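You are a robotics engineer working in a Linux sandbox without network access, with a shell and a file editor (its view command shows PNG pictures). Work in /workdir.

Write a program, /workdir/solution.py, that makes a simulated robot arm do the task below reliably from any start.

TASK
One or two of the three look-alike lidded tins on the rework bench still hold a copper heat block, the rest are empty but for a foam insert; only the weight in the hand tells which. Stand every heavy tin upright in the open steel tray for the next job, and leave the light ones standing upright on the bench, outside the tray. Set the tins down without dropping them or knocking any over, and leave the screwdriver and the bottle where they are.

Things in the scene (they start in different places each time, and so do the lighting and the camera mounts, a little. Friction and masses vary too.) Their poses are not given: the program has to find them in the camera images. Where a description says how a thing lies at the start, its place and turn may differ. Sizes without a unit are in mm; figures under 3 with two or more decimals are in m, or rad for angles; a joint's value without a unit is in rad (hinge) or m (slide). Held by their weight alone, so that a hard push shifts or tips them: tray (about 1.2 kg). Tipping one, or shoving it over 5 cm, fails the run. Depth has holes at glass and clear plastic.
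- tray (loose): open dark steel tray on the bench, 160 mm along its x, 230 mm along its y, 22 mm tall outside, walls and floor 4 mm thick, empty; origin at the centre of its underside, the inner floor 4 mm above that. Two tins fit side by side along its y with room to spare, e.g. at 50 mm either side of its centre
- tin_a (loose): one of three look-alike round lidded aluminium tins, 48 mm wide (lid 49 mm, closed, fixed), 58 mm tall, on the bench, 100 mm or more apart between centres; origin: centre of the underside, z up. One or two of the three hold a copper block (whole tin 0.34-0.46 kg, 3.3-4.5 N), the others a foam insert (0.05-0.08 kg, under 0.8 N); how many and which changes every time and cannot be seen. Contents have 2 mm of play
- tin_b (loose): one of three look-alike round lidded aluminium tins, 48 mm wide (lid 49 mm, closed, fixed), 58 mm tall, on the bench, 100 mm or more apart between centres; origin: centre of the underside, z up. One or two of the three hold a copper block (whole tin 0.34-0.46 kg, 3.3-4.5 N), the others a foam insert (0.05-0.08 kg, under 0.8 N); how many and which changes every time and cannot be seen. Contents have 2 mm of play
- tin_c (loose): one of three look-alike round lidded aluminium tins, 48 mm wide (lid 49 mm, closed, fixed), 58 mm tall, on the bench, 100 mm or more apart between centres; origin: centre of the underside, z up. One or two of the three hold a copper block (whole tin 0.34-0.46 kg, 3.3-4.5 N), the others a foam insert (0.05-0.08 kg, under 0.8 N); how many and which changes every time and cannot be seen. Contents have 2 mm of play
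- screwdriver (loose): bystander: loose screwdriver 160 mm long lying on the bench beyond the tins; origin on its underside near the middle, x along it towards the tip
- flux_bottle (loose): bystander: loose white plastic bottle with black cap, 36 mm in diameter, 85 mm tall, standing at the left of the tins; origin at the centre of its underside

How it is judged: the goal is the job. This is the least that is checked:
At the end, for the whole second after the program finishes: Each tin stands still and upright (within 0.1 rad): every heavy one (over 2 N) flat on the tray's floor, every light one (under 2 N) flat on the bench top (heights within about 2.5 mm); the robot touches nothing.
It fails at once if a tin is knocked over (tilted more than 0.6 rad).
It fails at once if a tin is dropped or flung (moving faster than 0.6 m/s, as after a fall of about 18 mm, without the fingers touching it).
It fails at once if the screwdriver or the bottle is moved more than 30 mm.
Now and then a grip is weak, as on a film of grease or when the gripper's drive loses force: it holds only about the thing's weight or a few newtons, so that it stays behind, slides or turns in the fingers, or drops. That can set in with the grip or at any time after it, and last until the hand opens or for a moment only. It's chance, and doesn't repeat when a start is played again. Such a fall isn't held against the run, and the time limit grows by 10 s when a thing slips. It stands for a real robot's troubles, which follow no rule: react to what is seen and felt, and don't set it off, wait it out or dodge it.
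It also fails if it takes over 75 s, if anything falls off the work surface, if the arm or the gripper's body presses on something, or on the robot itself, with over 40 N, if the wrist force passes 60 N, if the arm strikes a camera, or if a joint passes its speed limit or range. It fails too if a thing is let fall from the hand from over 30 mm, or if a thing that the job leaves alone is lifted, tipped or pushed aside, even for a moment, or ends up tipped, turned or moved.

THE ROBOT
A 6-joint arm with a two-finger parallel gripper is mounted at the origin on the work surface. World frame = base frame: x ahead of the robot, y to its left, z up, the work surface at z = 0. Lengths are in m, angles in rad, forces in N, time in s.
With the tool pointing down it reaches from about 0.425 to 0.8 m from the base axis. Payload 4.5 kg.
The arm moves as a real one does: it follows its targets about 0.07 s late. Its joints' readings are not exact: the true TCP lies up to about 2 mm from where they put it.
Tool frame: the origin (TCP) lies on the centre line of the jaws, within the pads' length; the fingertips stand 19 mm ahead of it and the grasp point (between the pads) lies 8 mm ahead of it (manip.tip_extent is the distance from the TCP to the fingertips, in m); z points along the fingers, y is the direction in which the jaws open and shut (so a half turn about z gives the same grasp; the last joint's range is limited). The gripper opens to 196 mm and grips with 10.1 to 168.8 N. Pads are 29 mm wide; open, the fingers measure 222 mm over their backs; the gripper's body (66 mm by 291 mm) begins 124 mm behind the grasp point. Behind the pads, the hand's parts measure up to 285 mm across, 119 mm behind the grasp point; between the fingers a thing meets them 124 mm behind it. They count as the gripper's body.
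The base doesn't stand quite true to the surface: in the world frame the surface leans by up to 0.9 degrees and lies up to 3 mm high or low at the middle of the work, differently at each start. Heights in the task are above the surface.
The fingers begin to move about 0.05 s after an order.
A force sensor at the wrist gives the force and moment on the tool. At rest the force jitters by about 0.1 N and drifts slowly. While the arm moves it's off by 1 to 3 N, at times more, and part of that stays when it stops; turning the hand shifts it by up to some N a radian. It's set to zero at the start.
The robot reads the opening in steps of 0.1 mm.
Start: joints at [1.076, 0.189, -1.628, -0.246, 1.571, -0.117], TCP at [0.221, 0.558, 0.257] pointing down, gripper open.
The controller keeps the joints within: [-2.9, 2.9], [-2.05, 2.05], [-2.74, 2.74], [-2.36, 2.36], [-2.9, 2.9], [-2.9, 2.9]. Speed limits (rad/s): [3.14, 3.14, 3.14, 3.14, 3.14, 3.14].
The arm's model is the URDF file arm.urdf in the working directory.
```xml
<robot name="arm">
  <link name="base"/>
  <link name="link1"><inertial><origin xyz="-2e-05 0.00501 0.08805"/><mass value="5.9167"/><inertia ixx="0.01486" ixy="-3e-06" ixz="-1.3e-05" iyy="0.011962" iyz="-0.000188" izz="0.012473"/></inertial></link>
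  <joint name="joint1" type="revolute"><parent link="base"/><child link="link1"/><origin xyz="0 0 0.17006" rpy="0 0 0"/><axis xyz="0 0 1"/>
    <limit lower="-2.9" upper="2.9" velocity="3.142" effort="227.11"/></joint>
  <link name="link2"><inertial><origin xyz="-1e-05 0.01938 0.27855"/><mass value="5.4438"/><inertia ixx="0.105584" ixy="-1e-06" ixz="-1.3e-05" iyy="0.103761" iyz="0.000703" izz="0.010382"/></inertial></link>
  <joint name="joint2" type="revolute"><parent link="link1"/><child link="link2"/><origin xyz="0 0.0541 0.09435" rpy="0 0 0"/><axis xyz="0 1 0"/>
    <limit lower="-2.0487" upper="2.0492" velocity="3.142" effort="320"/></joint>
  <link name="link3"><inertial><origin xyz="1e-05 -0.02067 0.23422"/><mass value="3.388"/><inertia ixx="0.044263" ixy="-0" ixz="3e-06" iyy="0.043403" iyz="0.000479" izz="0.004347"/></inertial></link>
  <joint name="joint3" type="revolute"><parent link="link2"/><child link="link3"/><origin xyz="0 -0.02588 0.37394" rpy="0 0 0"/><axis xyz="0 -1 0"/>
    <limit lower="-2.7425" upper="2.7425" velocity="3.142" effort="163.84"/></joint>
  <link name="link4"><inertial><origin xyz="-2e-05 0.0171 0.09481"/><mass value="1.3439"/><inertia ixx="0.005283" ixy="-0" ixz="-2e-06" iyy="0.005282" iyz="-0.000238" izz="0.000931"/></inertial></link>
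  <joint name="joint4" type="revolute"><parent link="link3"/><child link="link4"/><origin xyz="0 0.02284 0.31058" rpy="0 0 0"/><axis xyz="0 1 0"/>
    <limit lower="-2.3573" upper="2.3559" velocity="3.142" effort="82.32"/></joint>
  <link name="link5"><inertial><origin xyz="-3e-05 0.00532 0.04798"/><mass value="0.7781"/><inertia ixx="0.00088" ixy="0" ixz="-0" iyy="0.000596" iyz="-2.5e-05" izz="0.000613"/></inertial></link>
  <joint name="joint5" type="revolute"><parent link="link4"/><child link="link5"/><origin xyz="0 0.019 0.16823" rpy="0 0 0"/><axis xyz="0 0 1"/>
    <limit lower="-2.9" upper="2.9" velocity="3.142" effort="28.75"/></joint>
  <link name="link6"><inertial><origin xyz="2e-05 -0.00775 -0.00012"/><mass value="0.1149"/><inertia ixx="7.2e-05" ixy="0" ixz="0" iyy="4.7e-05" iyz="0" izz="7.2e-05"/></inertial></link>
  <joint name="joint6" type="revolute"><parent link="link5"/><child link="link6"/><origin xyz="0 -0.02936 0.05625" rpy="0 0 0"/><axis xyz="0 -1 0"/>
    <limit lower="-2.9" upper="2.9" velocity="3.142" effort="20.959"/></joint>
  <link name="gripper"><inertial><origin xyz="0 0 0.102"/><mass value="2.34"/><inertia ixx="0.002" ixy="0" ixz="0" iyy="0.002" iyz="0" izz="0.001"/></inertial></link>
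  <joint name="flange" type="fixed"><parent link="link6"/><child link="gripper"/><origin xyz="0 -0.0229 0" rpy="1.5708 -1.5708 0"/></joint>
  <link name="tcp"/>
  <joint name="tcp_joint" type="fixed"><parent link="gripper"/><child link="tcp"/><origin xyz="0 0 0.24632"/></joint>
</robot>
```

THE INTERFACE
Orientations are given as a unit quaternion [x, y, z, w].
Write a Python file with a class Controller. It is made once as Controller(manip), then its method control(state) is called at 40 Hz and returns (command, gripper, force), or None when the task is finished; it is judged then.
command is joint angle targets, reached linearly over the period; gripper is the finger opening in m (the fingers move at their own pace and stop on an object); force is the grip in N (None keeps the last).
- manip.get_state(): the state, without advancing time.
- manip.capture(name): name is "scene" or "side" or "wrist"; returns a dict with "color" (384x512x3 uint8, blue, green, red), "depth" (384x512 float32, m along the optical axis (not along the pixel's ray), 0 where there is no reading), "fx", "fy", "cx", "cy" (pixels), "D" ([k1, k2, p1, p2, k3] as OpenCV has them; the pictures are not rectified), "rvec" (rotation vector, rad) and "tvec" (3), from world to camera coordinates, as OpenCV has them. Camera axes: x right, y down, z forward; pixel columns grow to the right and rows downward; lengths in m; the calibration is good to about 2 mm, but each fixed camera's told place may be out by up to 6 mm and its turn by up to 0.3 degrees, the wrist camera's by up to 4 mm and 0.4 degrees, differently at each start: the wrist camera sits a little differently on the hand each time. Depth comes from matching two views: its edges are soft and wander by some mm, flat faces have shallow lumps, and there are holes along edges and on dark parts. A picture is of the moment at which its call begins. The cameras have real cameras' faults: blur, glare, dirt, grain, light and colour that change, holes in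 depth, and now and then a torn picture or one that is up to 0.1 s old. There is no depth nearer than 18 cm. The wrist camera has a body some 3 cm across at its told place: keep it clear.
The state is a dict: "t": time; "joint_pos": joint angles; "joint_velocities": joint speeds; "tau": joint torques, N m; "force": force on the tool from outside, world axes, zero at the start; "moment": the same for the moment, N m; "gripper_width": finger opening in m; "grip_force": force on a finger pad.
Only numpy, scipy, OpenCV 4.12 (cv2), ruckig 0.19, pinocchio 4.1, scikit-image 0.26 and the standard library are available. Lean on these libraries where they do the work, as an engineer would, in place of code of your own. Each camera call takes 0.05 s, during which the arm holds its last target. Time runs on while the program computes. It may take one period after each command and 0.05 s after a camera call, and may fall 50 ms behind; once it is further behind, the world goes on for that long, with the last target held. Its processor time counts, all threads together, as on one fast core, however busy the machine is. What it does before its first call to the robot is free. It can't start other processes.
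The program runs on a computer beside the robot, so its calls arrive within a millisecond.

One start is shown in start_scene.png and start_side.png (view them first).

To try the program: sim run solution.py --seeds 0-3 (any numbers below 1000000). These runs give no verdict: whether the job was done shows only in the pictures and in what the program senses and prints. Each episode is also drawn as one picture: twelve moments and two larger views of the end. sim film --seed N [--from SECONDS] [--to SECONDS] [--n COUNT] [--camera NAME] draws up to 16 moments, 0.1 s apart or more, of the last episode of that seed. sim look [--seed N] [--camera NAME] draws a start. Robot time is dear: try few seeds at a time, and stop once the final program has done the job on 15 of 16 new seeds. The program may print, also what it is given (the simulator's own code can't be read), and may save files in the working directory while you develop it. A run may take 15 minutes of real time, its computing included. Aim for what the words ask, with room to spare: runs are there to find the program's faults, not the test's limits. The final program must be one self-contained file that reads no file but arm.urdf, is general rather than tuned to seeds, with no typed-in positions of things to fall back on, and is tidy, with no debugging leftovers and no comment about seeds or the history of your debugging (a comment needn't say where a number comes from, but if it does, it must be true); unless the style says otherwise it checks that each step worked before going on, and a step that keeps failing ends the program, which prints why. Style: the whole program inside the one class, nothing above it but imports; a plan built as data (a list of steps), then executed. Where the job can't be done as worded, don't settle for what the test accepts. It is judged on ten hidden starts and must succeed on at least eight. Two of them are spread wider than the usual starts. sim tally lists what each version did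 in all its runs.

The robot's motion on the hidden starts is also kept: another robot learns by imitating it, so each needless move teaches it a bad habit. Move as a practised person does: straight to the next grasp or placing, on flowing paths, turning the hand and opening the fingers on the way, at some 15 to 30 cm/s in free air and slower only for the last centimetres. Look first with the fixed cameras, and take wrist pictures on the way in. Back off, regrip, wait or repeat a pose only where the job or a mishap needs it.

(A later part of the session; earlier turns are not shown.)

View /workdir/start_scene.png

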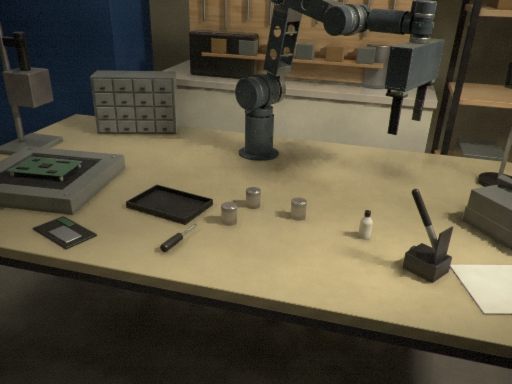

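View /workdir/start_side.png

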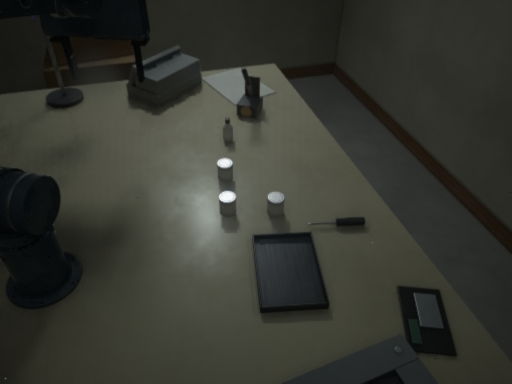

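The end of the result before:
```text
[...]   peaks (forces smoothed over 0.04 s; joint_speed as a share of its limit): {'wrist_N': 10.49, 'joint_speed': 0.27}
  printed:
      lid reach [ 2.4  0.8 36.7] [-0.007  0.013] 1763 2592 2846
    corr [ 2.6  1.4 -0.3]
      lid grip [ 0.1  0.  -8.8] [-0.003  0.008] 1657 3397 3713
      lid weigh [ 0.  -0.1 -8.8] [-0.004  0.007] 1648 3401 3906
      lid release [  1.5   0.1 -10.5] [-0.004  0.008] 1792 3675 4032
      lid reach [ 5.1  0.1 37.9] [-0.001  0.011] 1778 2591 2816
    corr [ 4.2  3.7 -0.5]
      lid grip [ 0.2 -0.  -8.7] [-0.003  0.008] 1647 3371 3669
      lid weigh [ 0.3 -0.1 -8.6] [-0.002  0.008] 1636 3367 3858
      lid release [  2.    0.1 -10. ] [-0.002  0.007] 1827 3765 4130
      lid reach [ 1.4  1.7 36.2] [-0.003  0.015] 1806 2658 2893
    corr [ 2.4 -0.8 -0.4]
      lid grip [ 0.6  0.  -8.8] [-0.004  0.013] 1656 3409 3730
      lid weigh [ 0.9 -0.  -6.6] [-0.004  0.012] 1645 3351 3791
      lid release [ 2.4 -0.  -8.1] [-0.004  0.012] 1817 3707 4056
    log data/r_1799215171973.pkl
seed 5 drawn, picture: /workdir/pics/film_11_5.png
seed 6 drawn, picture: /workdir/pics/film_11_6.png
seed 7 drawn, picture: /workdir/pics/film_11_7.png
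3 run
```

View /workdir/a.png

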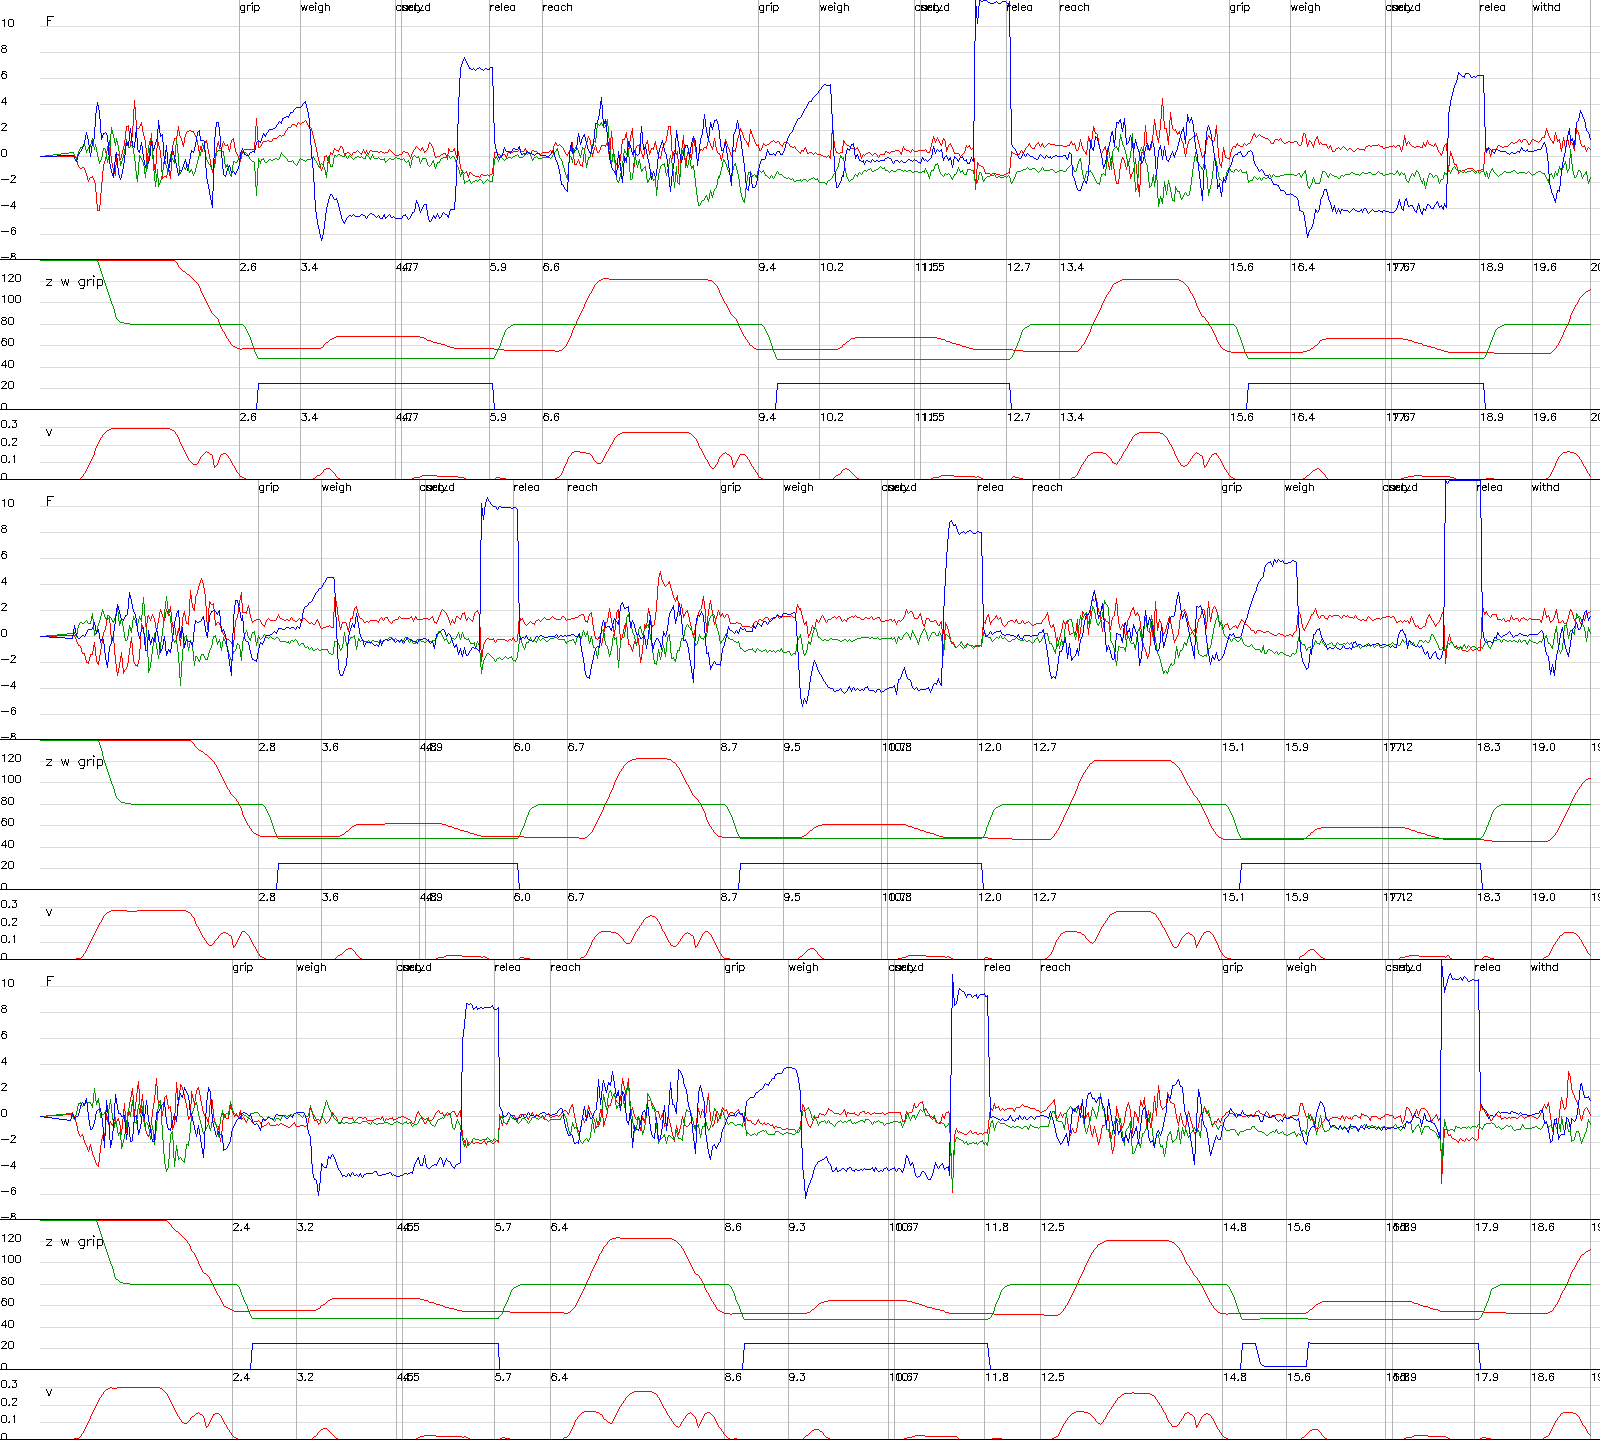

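```bash
cd /workdir; cat > edit.py <<'E'
s=open('solution.py').read()
def between(a,b,new):
    global s
    i=s.index(a); j=s.index(b,i) if b else len(s); s=s[:i]+new+s[j:]
def rep(a,b):
    global s
    assert s.count(a)==1,a; s=s.replace(a,b)
rep('''    MAX_TRIES = 4
''','''    MAX_TRIES = 4

    # The steps for one tin: one of the three ways to get the open hand around it, then HANDLE
    APPROACH = ("reach",)
    REGRIP = ("set_down", "release", "realign")
    FIND_AGAIN = ("search", "reach")
    HANDLE = ("grip", "weigh", "carry", "set_down", "release", "inspect")
''')
rep('''    SLOT_OFFSET = 0.046
    HEAVY = 2.0
''','''    SLOTS = np.array([[0, 0.046], [0, -0.046]])
    SPARE_SLOTS = np.array([[0.03, 0.062], [-0.03, 0.062], [0.03, -0.062], [-0.03, -0.062]])
    LIGHT_BELOW, HEAVY_ABOVE = 1.6, 2.5
    UPRIGHT = 0.08
''')
rep("OPENING, GRIP = 0.080, 25.0","OPEN, SHUT, GRIP = 0.080, 0.030, 25.0")
rep("0.28, 0.16, 0.02","0.27, 0.17, 0.025")
rep('''    WEIGH_LIFT = 0.012
''','''    WEIGH_LIFT, TOUCH_GAP = 0.012, 0.006
    TOUCH_FORCE, BUMP_FORCE = 4.0, 15.0
    BRAKING = np.cumsum(np.cos(np.linspace(0, np.pi / 2, 10)[1:]) ** 2)  # path samples covered while stopping
''')
between('        """A step did not work','    def __init__(self, manip)','''        """A step did not work; `remedy` names the steps that lead back to a fresh grip, if any do."""

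        def __init__(self, why, remedy=None):
            super().__init__(why)
            self.remedy = remedy

''')
rep('''        self.wrist_offset = np.zeros(3)
        self.bench = self.tray = self.clutter = None
''','''        self.tare = 0.0
        self.wrist_mount = self.bench = self.tray = self.clutter = self.uneven = self.hold = None
''')
between('    def make_plan','    # ---------------------------------------------------------------- motion','''    def make_plan(self, first=None, remedy=()):
        """Steps for the unfinished tins: a troubled one first, then from the farthest towards the tray."""
        waiting = [tin for tin in self.tins if not tin.done and tin is not first]
        waiting.sort(key=lambda tin: -np.linalg.norm(tin.xy - self.tray.xy))
        plan = [(action, first) for action in remedy + self.HANDLE] if first else []
        plan += [(action, tin) for tin in waiting for action in self.APPROACH + self.HANDLE]
        return plan + [("count", None), ("withdraw", None)]

    def execute(self):
        self.calibrate_wrist()
        if not any(self.survey() for _ in range(self.MAX_TRIES)):
            print("Stopped: the fixed cameras do not show three tins and the tray.")
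            return
        plan, failures = self.make_plan(), Counter()
        while plan:
            action, tin = plan.pop(0)
            if tin and tin.done:
                continue
            try:
                yield from getattr(self, action)(tin) or ()
            except self.Mishap as mishap:
                step = f"{action} {tin.name}" if tin else action
                failures[step] += 1
                if mishap.remedy is None or failures[step] >= self.MAX_TRIES:
                    print(f"Stopped at '{step}', try {failures[step]}: {mishap}.")
                    return
                print(f"Recovering from '{step}': {mishap}.")
                plan = self.make_plan(tin, mishap.remedy)
        print(f"Done: {self.heavy_count()} heavy in the tray, the rest on the bench.")

    def heavy_count(self):
        return sum(bool(tin.heavy) for tin in self.tins)

    # ---------------------------------------------------------------- actions

    def reach(self, tin):
        """Swing over the tin and down around it, aiming by a wrist picture on the way in."""
        self.opening = self.OPEN
        lid_z = self.floor_z(tin.xy) + self.TIN_HEIGHT
        goal = self.grasp_pose(tin.xy, lid_z, self.clear_yaw(tin, tin.xy))
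        bow, top = self.route(goal, tin, self.FOOTPRINT_OPEN, self.TIN_HEIGHT + self.TRAY_SHEET)
        path = self.arch(goal, top + 2 * self.CLEARANCE + self.manip.tip_extent, bow)
        above_lid = np.flatnonzero(path[:, 2] > lid_z + self.manip.tip_extent)[-1]
        lid, path = yield from self.glance(path, above_lid)
        if lid is None:
            raise self.Mishap("no tin under the hand", self.FIND_AGAIN)
        # A late picture from a sinking hand misjudges height, so that part of the correction is bounded.
        aim = self.grasp_pose(lid.xy, np.clip(lid.z, lid_z - 0.005, lid_z + 0.008), goal[3])
        tin.xy = lid.xy
        if len((yield from self.follow(self.bend(path, aim - goal), self.bumped))):
            raise self.Mishap("the fingers struck something", self.FIND_AGAIN)

    def grip(self, tin):
        """Close on the tin, taking the force sensor's zero while the fingers are still on their way."""
        self.opening = self.SHUT
        free = [self.state["force"][2]]
        for _ in range(round(0.6 / self.DT)):
            yield
            if self.state["gripper_width"] > 2 * self.TIN_RADIUS + 0.005:
                free.append(self.state["force"][2])
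            elif self.firm():
                break
        self.tare = np.median(free[-5:])
        lid = self.held_lid()
        self.hold = SimpleNamespace(height=self.pose[2] - self.floor_z(tin.xy), depth=lid.depth, slip=0.0)

    def weigh(self, tin):
        """Lift the tin just clear and read its weight, which counts only if it came along."""
        yield from self.follow(self.vertical(self.WEIGH_LIFT))
        yield from self.feel(0.1)
        weight = -(yield from self.feel(0.2))
        self.hold.slip = self.held_lid().depth - self.hold.depth
        if self.hold.slip > self.WEIGH_LIFT / 3:
            raise self.Mishap("the tin slid in the fingers", self.REGRIP)
        if tin.heavy is None:
            if not (abs(weight) < self.LIGHT_BELOW or weight > self.HEAVY_ABOVE):
                raise self.Mishap(f"{weight:.1f} N is neither light nor heavy", self.REGRIP)
            tin.heavy = bool(weight > self.HEAVY_ABOVE)
            print(f"{tin.name} weighs {weight:.1f} N: {'heavy' if tin.heavy else 'light'}.")
        for other in self.tins:
            if other.heavy is None and self.heavy_count() == 2:
                other.heavy, other.done = False, True
                print(f"{other.name} is light, as at most two are heavy.")
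        if tin.heavy and not self.firm():
            raise self.Mishap("the grip is too weak to carry the tin", self.REGRIP)

    def carry(self, tin):
        """Take a heavy tin low over the rim to just above its slot; halt over clear ground if the grip fails."""
        if not tin.heavy:
            return
        slot = self.free_slot(tin)
        goal = np.r_[slot, self.floor_z(slot) + self.hold.height + self.TOUCH_GAP, self.clear_yaw(tin, slot)]
        bow, top = self.route(goal, tin, self.FOOTPRINT_LADEN, self.TRAY_HEIGHT)
        path = self.arch(goal, top + self.CLEARANCE + self.hold.height + self.hold.slip, bow, self.TOUCH_SPEED)
        sinking = np.flatnonzero(path[:, 2] > path[:, 2].max() - 0.004)[-1]

        def failing(halt):
            return not self.holding() or self.bumped() or (not self.firm() and self.can_stand(tin, halt[:2]))

        lid, path = yield from self.glance(path, sinking, failing)
        if lid:
            self.hold.slip = lid.depth - self.hold.depth
            path = yield from self.follow(self.bend(path, [0, 0, self.hold.slip, 0]),
                                          lambda _: not self.holding() or self.bumped())
        if len(path) and not self.bumped():
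            yield from self.brake(path)
        tin.xy = self.pose[:2]
        if len(path):
            self.hold.slip = self.held_lid().depth - self.hold.depth
            if not self.can_stand(tin, tin.xy):
                raise self.Mishap("the carry was blocked where the tin cannot stand")
            raise self.Mishap("the hold failed on the way", self.REGRIP)

    def set_down(self, tin):
        """Lower the tin until the ground is felt, or is seen to push it up between weak fingers."""
        landing = self.floor_z(self.pose[:2]) + self.hold.height + self.hold.slip
        gap = self.pose[2] - landing - self.TOUCH_GAP
        if gap > 0.002:
            yield from self.follow(self.vertical(-gap, -self.TOUCH_SPEED),
                                   lambda _: not self.holding() or self.bumped())
        creep = np.array([0, 0, self.TOUCH_SPEED * self.DT, 0])
        while self.holding() and self.pose[2] > landing - 1.5 * self.TOUCH_GAP:
            self.command(self.pose - creep)
            if (yield from self.feel(self.DT)) > self.TOUCH_FORCE:
                if (yield from self.feel(3 * self.DT)) > self.TOUCH_FORCE / 2:
                    return
        if self.held_lid().depth > self.hold.depth + self.hold.slip - 0.002:
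            raise self.Mishap("no ground under the tin")

    def release(self, _):
        self.opening = self.OPEN
        for _ in range(round(1.5 / self.DT)):
            yield
            if self.state["gripper_width"] > self.OPEN - 0.012:
                return
        raise self.Mishap("the fingers do not open")

    def inspect(self, tin):
        self.look_over(tin)
        if not tin.done:
            raise self.Mishap("the tin does not stand upright in its place", ("realign",))

    def realign(self, tin):
        """Centre the open hand on the tin that stands between the fingers, unless it is where it belongs."""
        lid = self.look_over(tin)
        if not tin.done:
            shift = self.grasp_pose(lid.xy, lid.z, self.pose[3]) - self.pose
            distance = np.linalg.norm(shift) + 1e-9
            yield from self.follow(self.pose + np.outer(self.stroke(distance, self.VERTICAL_SPEED), shift / distance))

    def search(self, tin):
        """Lift the open hand out of the fixed cameras' way and find a lost tin near it."""
        self.opening = self.OPEN
        yield from self.follow(self.vertical(self.bench_z(self.pose[:2]) + 0.16 - self.pose[2]))
        known = self.obstacles(tin)[:, :2]
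        for _ in range(self.MAX_TRIES):
            for xy in self.find_tins(self.scan(), 0.3):
                if np.linalg.norm(xy - self.pose[:2]) < 0.2 and np.linalg.norm(known - xy, axis=1).min() > 0.02 \\
                        and self.tin_distance(tin, xy) > 1.5 * self.TIN_RADIUS:
                    tin.xy = xy
                    tin.done = bool(tin.heavy) and self.tray_distance(xy) < -self.TIN_RADIUS - 0.02
                    return
        raise self.Mishap("the tin is not standing anywhere near the hand")

    def count(self, _):
        """At least one tin must have been heavy; if none was, all are weighed again."""
        if not self.heavy_count():
            for tin in self.tins:
                tin.heavy, tin.done = None, False
            raise self.Mishap("all three tins felt light", ())

    def withdraw(self, _):
        yield from self.follow(self.vertical(self.GRASP_DEPTH + 2 * self.CLEARANCE))

    # ---------------------------------------------------------------- checks

    def feel(self, duration):
        """Hold still and return the upward force on the hand."""
        forces = []
        for _ in range(round(duration / self.DT)):
            yield
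            forces.append(self.state["force"][2])
        return np.median(forces) - self.tare

    def holding(self):
        return abs(self.state["gripper_width"] - 2 * self.TIN_RADIUS) < 0.005

    def firm(self):
        return self.state["grip_force"] > self.GRIP / 2

    def bumped(self, _=None):
        return np.linalg.norm(self.state["force"]) > self.BUMP_FORCE

    def held_lid(self):
        lid = self.find_lid() if self.holding() else None
        if lid is None:
            raise self.Mishap("no tin in the fingers", self.FIND_AGAIN)
        return lid

    def look_over(self, tin):
        """Note where the tin between the open fingers stands, and whether that finishes it."""
        lid = self.find_lid()
        if lid is None:
            raise self.Mishap("no tin between the fingers", self.FIND_AGAIN)
        tin.xy = lid.xy
        tin.done = lid.tilt < self.UPRIGHT and tin.heavy == (self.tray_distance(lid.xy) < 0)
        return lid

''')
between('    def follow','    def stroke','''    def follow(self, path, until=None):
        """Send one pose per period and return those left over if `until(pose where braking would end)` holds."""
        for index, pose in enumerate(path):
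            if until and until(path[min(index + round(self.BRAKING[-1]), len(path)) - 1]):
                return path[index:]
            self.command(pose)
            yield
        return path[:0]

    def brake(self, path):
        """Come to rest along the first stretch of what is left of a path."""
        path = np.vstack([self.pose, path])
        yield from self.follow(np.transpose([np.interp(self.BRAKING, np.arange(len(path)), axis) for axis in path.T]))

    def glance(self, path, index, until=None):
        """Follow a path up to an index and look for a lid there; returns it and the rest of the path."""
        left = yield from self.follow(path[:index - 1], until)
        if len(left):
            return None, path[index - 1 - len(left):]
        # The target stands still during a picture; a double step either side keeps the arm's pace even.
        yield from self.follow(path[index:index + 1])
        return self.find_lid(), path[index + 2:]

    @staticmethod
    def bend(path, shift):
        """The path, eased over to a shifted end."""
        return path + np.outer(np.sin(np.linspace(0, np.pi / 2, len(path) + 1)[1:]) ** 2, shift)

''')
rep("speed, start_speed=0.0, end_speed=0.0)","speed, end_speed=0.0)")
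rep("[0.0], [start_speed]","[0.0], [0.0]")
between('    def vertical','    def track','''    def vertical(self, distance, end_speed=0.0):
        return self.pose + np.outer(self.stroke(distance, self.VERTICAL_SPEED, end_speed), [0, 0, 1, 0])

''')
rep("bow, rounding, end","bow, end"); rep("within `rounding` of","within CLEARANCE of"); rep("- rounding","- self.CLEARANCE"); rep("< rounding","< self.CLEARANCE"); rep("end_speed=end_speed","end_speed")
between('    def grasp_yaw','    def route','''    def tin_distance(self, tin, xy):
        """Distance from a place to the centre of the nearest tin other than the given one."""
        return min(np.linalg.norm(other.xy - xy) for other in self.tins if other is not tin)

    def can_stand(self, tin, xy):
        """Whether the tin could be set down at a place: where it stood, or on a free bit of bench or tray."""
        if np.linalg.norm(xy - self.hold.origin) < 0.006:
            return True
        room = self.TIN_RADIUS + 0.012
        level = self.tray_distance(xy) < -room or (
            self.tray_distance(xy) > room and np.linalg.norm(self.uneven - xy, axis=1).min() > room)
        return level and np.linalg.norm(self.obstacles(tin)[:, :2] - xy, axis=1).min() > self.FOOTPRINT_OPEN[1] + 0.005

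    def free_slot(self, tin):
        """The tin's place in the tray; the near slot is kept for last so that no tin has to pass another."""
        c, s = np.cos(self.tray.yaw), np.sin(self.tray.yaw)
        slots, spares = (self.tray.xy + local @ np.array([[c, s], [-s, c]]) for local in (self.SLOTS, self.SPARE_SLOTS))
        more_may_come = any(other.heavy is None for other in self.tins)
        slots = sorted(slots, key=lambda xy: np.linalg.norm(xy - tin.xy), reverse=more_may_come)
        return max(slots + list(spares), key=lambda xy: min(self.tin_distance(tin, xy), 0.08))

    def grasp_pose(self, xy, lid_z, yaw):
        return np.r_[xy, lid_z + self.manip.tip_extent - self.GRASP_DEPTH, yaw]

    def clear_yaw(self, tin, xy):
        """The least turn that keeps the open hand clear of its neighbours at a place, camera outwards."""
        things = self.obstacles(tin)
        things = things[np.linalg.norm(things[:, :2] - xy, axis=1) < 0.2]
        tall = things[things[:, 2] > self.BODY_HEIGHT]
        outwards = np.arctan2(xy[1], xy[0])

        def cost(yaw):
            room = min(self.box_distance(things[:, :2], xy, yaw, self.FOOTPRINT_OPEN).min(initial=1.0),
                       self.box_distance(tall[:, :2], xy, yaw, self.FOOTPRINT_BODY).min(initial=1.0))
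            return 150 * max(0.025 - room, 0) + (yaw - outwards) ** 2 + 0.3 * abs(yaw - self.pose[3])

        return min(outwards + np.linspace(-1.5, 1.5, 31), key=cost)

''')
rep("self.hold = SimpleNamespace(height=self.pose[2] - self.floor_z(tin.xy), depth=lid.depth, slip=0.0)",
    "height = self.pose[2] - self.floor_z(tin.xy)\n        self.hold = SimpleNamespace(origin=tin.xy, height=height, depth=self.held_lid().depth, slip=0.0)")
rep("        lid = self.held_lid()\n","")
between('    def cloud','    @staticmethod\n    def fit_plane','''    def cloud(self, camera, mount=None):
        """A new picture's points, the level area each one covers, and the camera's told pose.

        The points are in the world frame, or in the frame in which `mount` places the camera.
        """
        shot = self.manip.capture(camera)
        if camera not in self.rays:
            matrix = np.array([[shot["fx"], 0, shot["cx"]], [0, shot["fy"], shot["cy"]], [0, 0, 1]])
            pixels = np.indices(shot["depth"].shape, dtype=float)[::-1].reshape(2, -1).T.copy()
            rays = cv2.undistortPoints(pixels[:, None], matrix, np.asarray(shot["D"]))[:, 0]
            self.rays[camera] = np.c_[rays, np.ones(len(rays))]
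        told = pin.SE3(cv2.Rodrigues(np.asarray(shot["rvec"]))[0], np.asarray(shot["tvec"])).inverse()
        place = told if mount is None else mount
        depth = shot["depth"].ravel()
        rays, depth = self.rays[camera][depth > 0] @ place.rotation.T, depth[depth > 0]
        areas = depth ** 2 / (shot["fx"] * shot["fy"] * np.maximum(np.abs(rays[:, 2]), 0.1))
        return rays * depth[:, None] + place.translation, areas, told

''')
rep("points, areas = self.cloud(camera)","points, areas, _ = self.cloud(camera)")
rep('''    def find_tins(self, scan):
        """Up to three places with a lid-sized disc at lid height and nothing around or above it."""''','''    def find_tins(self, scan, least_score):
        """Places, best first, with a lid-sized disc at lid height and nothing around or above it."""''')
between("        self.dbg = []","    def find_tray",'''        while score.max() > least_score:
            row, column = map(int, np.unravel_index(score.argmax(), score.shape))
            places.append(self.grid_xy((row, column)))
            cv2.circle(score, (column, row), round(2 * self.TIN_RADIUS / self.CELL), 0, -1)
        return places

    def find_ridges(self, scan):
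        """How far each cell stands above its close surroundings, up to 8 mm."""
        heights = self.grid_sum(scan, np.clip(scan.heights, -0.005, self.TRAY_HEIGHT))
        counts = self.grid_sum(scan, None)
        relief = cv2.GaussianBlur(heights, (0, 0), 1.0) / (cv2.GaussianBlur(counts, (0, 0), 1.0) + 0.05)
        return np.minimum(cv2.morphologyEx(relief, cv2.MORPH_TOPHAT, np.ones((7, 7))), 0.008)

''')
between("    def find_tray","        offsets = self.kernel_xy(np",'''    def find_tray(self, ridges):
        """The tray's place and turn, from the best match of its rectangular rim, or None."""
''')
rep('''            _, score, _, (column, row) = cv2.minMaxLoc(cv2.filter2D(ridges, -1, rim / rim.sum() - beside / beside.sum()))
''','''            scores = cv2.filter2D(ridges, -1, rim / rim.sum() - beside / beside.sum())
            _, score, _, (column, row) = cv2.minMaxLoc(scores)
''')
rep("yaw=yaw, score=score)","yaw=yaw) if score > 0.0025 else None")
between("    def survey",None,'''    def survey(self):
        """Map the bench with the fixed cameras; returns whether the tray and all three tins were found."""
        scan = self.scan()
        ridges = self.find_ridges(scan)
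        self.bench, self.tray, places = scan.bench, self.find_tray(ridges), self.find_tins(scan, 0.55)[:3]
        if self.tray is None or len(places) < 3:
            return False
        self.tins = [SimpleNamespace(name=f"tin {number}", xy=xy, heavy=None, done=False)
                     for number, xy in enumerate(places, 1)]
        self.clutter = self.without_tins(self.find_clutter(scan))
        self.uneven = self.without_tins(self.grid_xy(np.argwhere(ridges > 0.004)))
        return True

    def calibrate_wrist(self):
        """Place the wrist camera on the hand, correcting its told place by where it sees the two pads."""
        frame = self.tool_frame(self.state["joint_pos"])
        points, _, told = self.cloud("wrist")
        self.wrist_mount = frame.actInv(told)
        points = (points - frame.translation) @ frame.rotation
        points = points[(np.abs(points[:, 2] + 0.004) < 0.016) & (np.abs(points[:, 0]) < 0.025)]
        pads = [points[np.abs(points[:, 1] - side * self.opening / 2) < 0.015] for side in (-1, 1)]
        if min(map(len, pads)) > 200:
            middles = [(np.percentile(pad[:, 0], [3, 97]).mean(), np.median(pad[:, 1]), 0) for pad in pads]
            self.wrist_mount.translation -= np.clip(np.mean(middles, axis=0), -0.006, 0.006)

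    def find_lid(self):
        """The lid under the hand (place, height, tilt and depth along the tool) by the wrist camera, or None."""
        for _ in range(self.MAX_TRIES):
            state = self.manip.get_state()
            frame = self.tool_frame(state["joint_pos"])
            points = self.cloud("wrist", self.wrist_mount)[0]
            points = points[np.hypot(points[:, 0], points[:, 1]) < 0.044]
            fingers = ((np.abs(points[:, 1]) > state["gripper_width"] / 2 - 0.004)
                       & (points[:, 2] < self.manip.tip_extent + 0.006))
            points = points[~fingers] @ frame.rotation.T + frame.translation
            points = points[points[:, 2] > self.bench_z(points[:, :2]) + 0.04]
            if len(points) < 500:
                continue
            plane, on_lid = self.fit_plane(points, np.median(points[:, 2]), (0.008, 0.004, 0.003))
            if on_lid.sum() < 400:
                continue
            outline = cv2.convexHull((points[on_lid, :2] / self.TIN_RADIUS).astype(np.float32))
            moments = cv2.moments(outline)
            if moments["m00"] > 0.65 * np.pi and cv2.minEnclosingCircle(outline)[1] < 1.2:
                xy = self.TIN_RADIUS * np.array([moments["m10"], moments["m01"]]) / moments["m00"]
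                z = plane @ np.r_[xy, 1]
                return SimpleNamespace(xy=xy, z=z, tilt=np.arctan(np.hypot(*plane[:2])), depth=frame.translation[2] - z)
        return None
''')
rep("find_clutter(self, scan, places)","find_clutter(self, scan)")
rep("taller than the tray and is not a tin.","well taller than the tray.")
between("        things = np.c_[self.grid_xy(np.argwhere(solid))","    def survey",'''        return np.c_[self.grid_xy(np.argwhere(solid)), tops[solid]]

    def without_tins(self, points):
        distances = np.linalg.norm(points[:, None, :2] - [tin.xy for tin in self.tins], axis=-1)
        return points[distances.min(axis=1) > self.TIN_RADIUS + 0.018]

''')
rep('''An action is a generator that yields once per
    control period and raises Mishap if its check fails, upon which the plan is repaired.''','''An action that takes time yields once per
    control period. It raises Mishap if its check fails, upon which the plan is rebuilt.''')
open('solution.py','w').write(s)
E
python3 edit.py
sed -i 's/^    print(round.*/    print(round(time.time()-t,2),c.tray,len(c.clutter),len(c.uneven),c.wrist_mount.translation.round(4))/; /grasp_yaw/d; s/^    for p in c.clutter.*/    for p in c.uneven: cv2.circle(im,px(p),1,(255,0,255))\n&/' off.py
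OMP_NUM_THREADS=1 python3 off.py
cat >> hook.txt <<'E'
    def find_lid(s):
        n=len(s.manip.shots); l=super().find_lid(); n=len(s.manip.shots)-n
        if l is None or n>1 or l.tilt>.05: print('   lid t=%.2f tries %d'%(s.state['t'],n), l)
        return l
E
cat solution.py hook.txt > dev.py; mkdir -p old; mv data/r_* old; sim run dev.py --seeds 4-7; python3 plot.py $(ls data/r_* | head -3)
```

View /workdir/b.png

View /workdir/a.png

```text
0.28 namespace(xy=array([ 0.444, -0.132]), yaw=np.float64(0.05235987755982989)) 4925 1591 [ 0.0808 -0.0109 -0.2262]
0.25 namespace(xy=array([ 0.44 , -0.212]), yaw=np.float64(-0.2879793265790644)) 5498 1442 [ 0.0835 -0.012  -0.2262]
0.26 namespace(xy=array([ 0.436, -0.188]), yaw=np.float64(-0.2356194490192345)) 5455 1457 [ 0.0838 -0.0119 -0.2262]
0.24 namespace(xy=array([ 0.588, -0.144]), yaw=np.float64(0.2617993877991494)) 5304 1452 [ 0.083  -0.0083 -0.2262]
0.24 namespace(xy=array([ 0.584, -0.064]), yaw=np.float64(-0.13089969389957473)) 4993 1425 [ 0.0784 -0.012  -0.2262]
0.23 namespace(xy=array([ 0.48 , -0.132]), yaw=np.float64(-0.07853981633974483)) 5060 1364 [ 0.0816 -0.0122 -0.2262]
0.24 namespace(xy=array([ 0.508, -0.208]), yaw=np.float64(-0.2356194490192345)) 5606 1249 [ 0.0802 -0.0111 -0.2262]
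0.24 namespace(xy=array([ 0.656, -0.148]), yaw=np.float64(-0.15707963267948966)) 5535 1588 [ 0.0816 -0.01   -0.2262]
seed 4: ran (4.83 s, 0.13 s of it while the program computed)
  peaks (forces smoothed over 0.04 s; joint_speed as a share of its limit): {'wrist_N': 5.12, 'joint_speed': 0.18}
  printed:
       lid t=2.33 tries 4 None
    Recovering from 'reach tin 1': no tin under the hand.
    Stopped at 'reach tin 1', try 2: the path is out of the arm's reach.
    log data/r_1799215285904.pkl
seed 5: ran (4.82 s, 0.14 s of it while the program computed)
  peaks (forces smoothed over 0.04 s; joint_speed as a share of its limit): {'wrist_N': 5.04, 'joint_speed': 0.21}
  printed:
       lid t=2.32 tries 4 None
    Recovering from 'reach tin 1': no tin under the hand.
    Stopped at 'reach tin 1', try 2: the path is out of the arm's reach.
    log data/r_1799215284887.pkl
seed 6: ran (19.56 s, 0.13 s of it while the program computed)
  peaks (forces smoothed over 0.04 s; joint_speed as a share of its limit): {'wrist_N': 16.84, 'joint_speed': 0.28}
  printed:
       lid t=2.18 tries 3 namespace(xy=array([0.52259255, 0.44238107]), z=np.float64(0.06585202697713763), tilt=np.float64(0.020767246930301287), depth=np.float64(0.019496546322585045))
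    tin 1 weighs 4.6 N: heavy.
    tin 2 weighs 1.4 N: light.
    tin 3 weighs 4.0 N: heavy.
       lid t=17.46 tries 2 namespace(xy=array([ 0.48245847, -0.08654115]), z=np.float64(0.06868712369203575), tilt=np.float64(0.020022134192301352), depth=np.float64(-0.017471718455156854))
    Done: 2 heavy in the tray, the rest on the bench.
    log data/r_1799215306501.pkl
seed 7: ran (14.67 s, 0.12 s of it while the program computed)
  peaks (forces smoothed over 0.04 s; joint_speed as a share of its limit): {'wrist_N': 9.9, 'joint_speed': 0.35}
  printed:
    tin 1 weighs 4.5 N: heavy.
       lid t=10.45 tries 4 None
    Recovering from 'reach tin 3': no tin under the hand.
       lid t=12.18 tries 4 None
    Recovering from 'reach tin 3': no tin under the hand.
    Stopped at 'reach tin 3', try 3: the path is out of the arm's reach.
    log data/r_1799215298442.pkl
seed 4 drawn, picture: /workdir/pics/film_15_4.png
seed 5 drawn, picture: /workdir/pics/film_15_5.png
seed 6 drawn, picture: /workdir/pics/film_15_6.png
seed 7 drawn, picture: /workdir/pics/film_15_7.png
4 run
```

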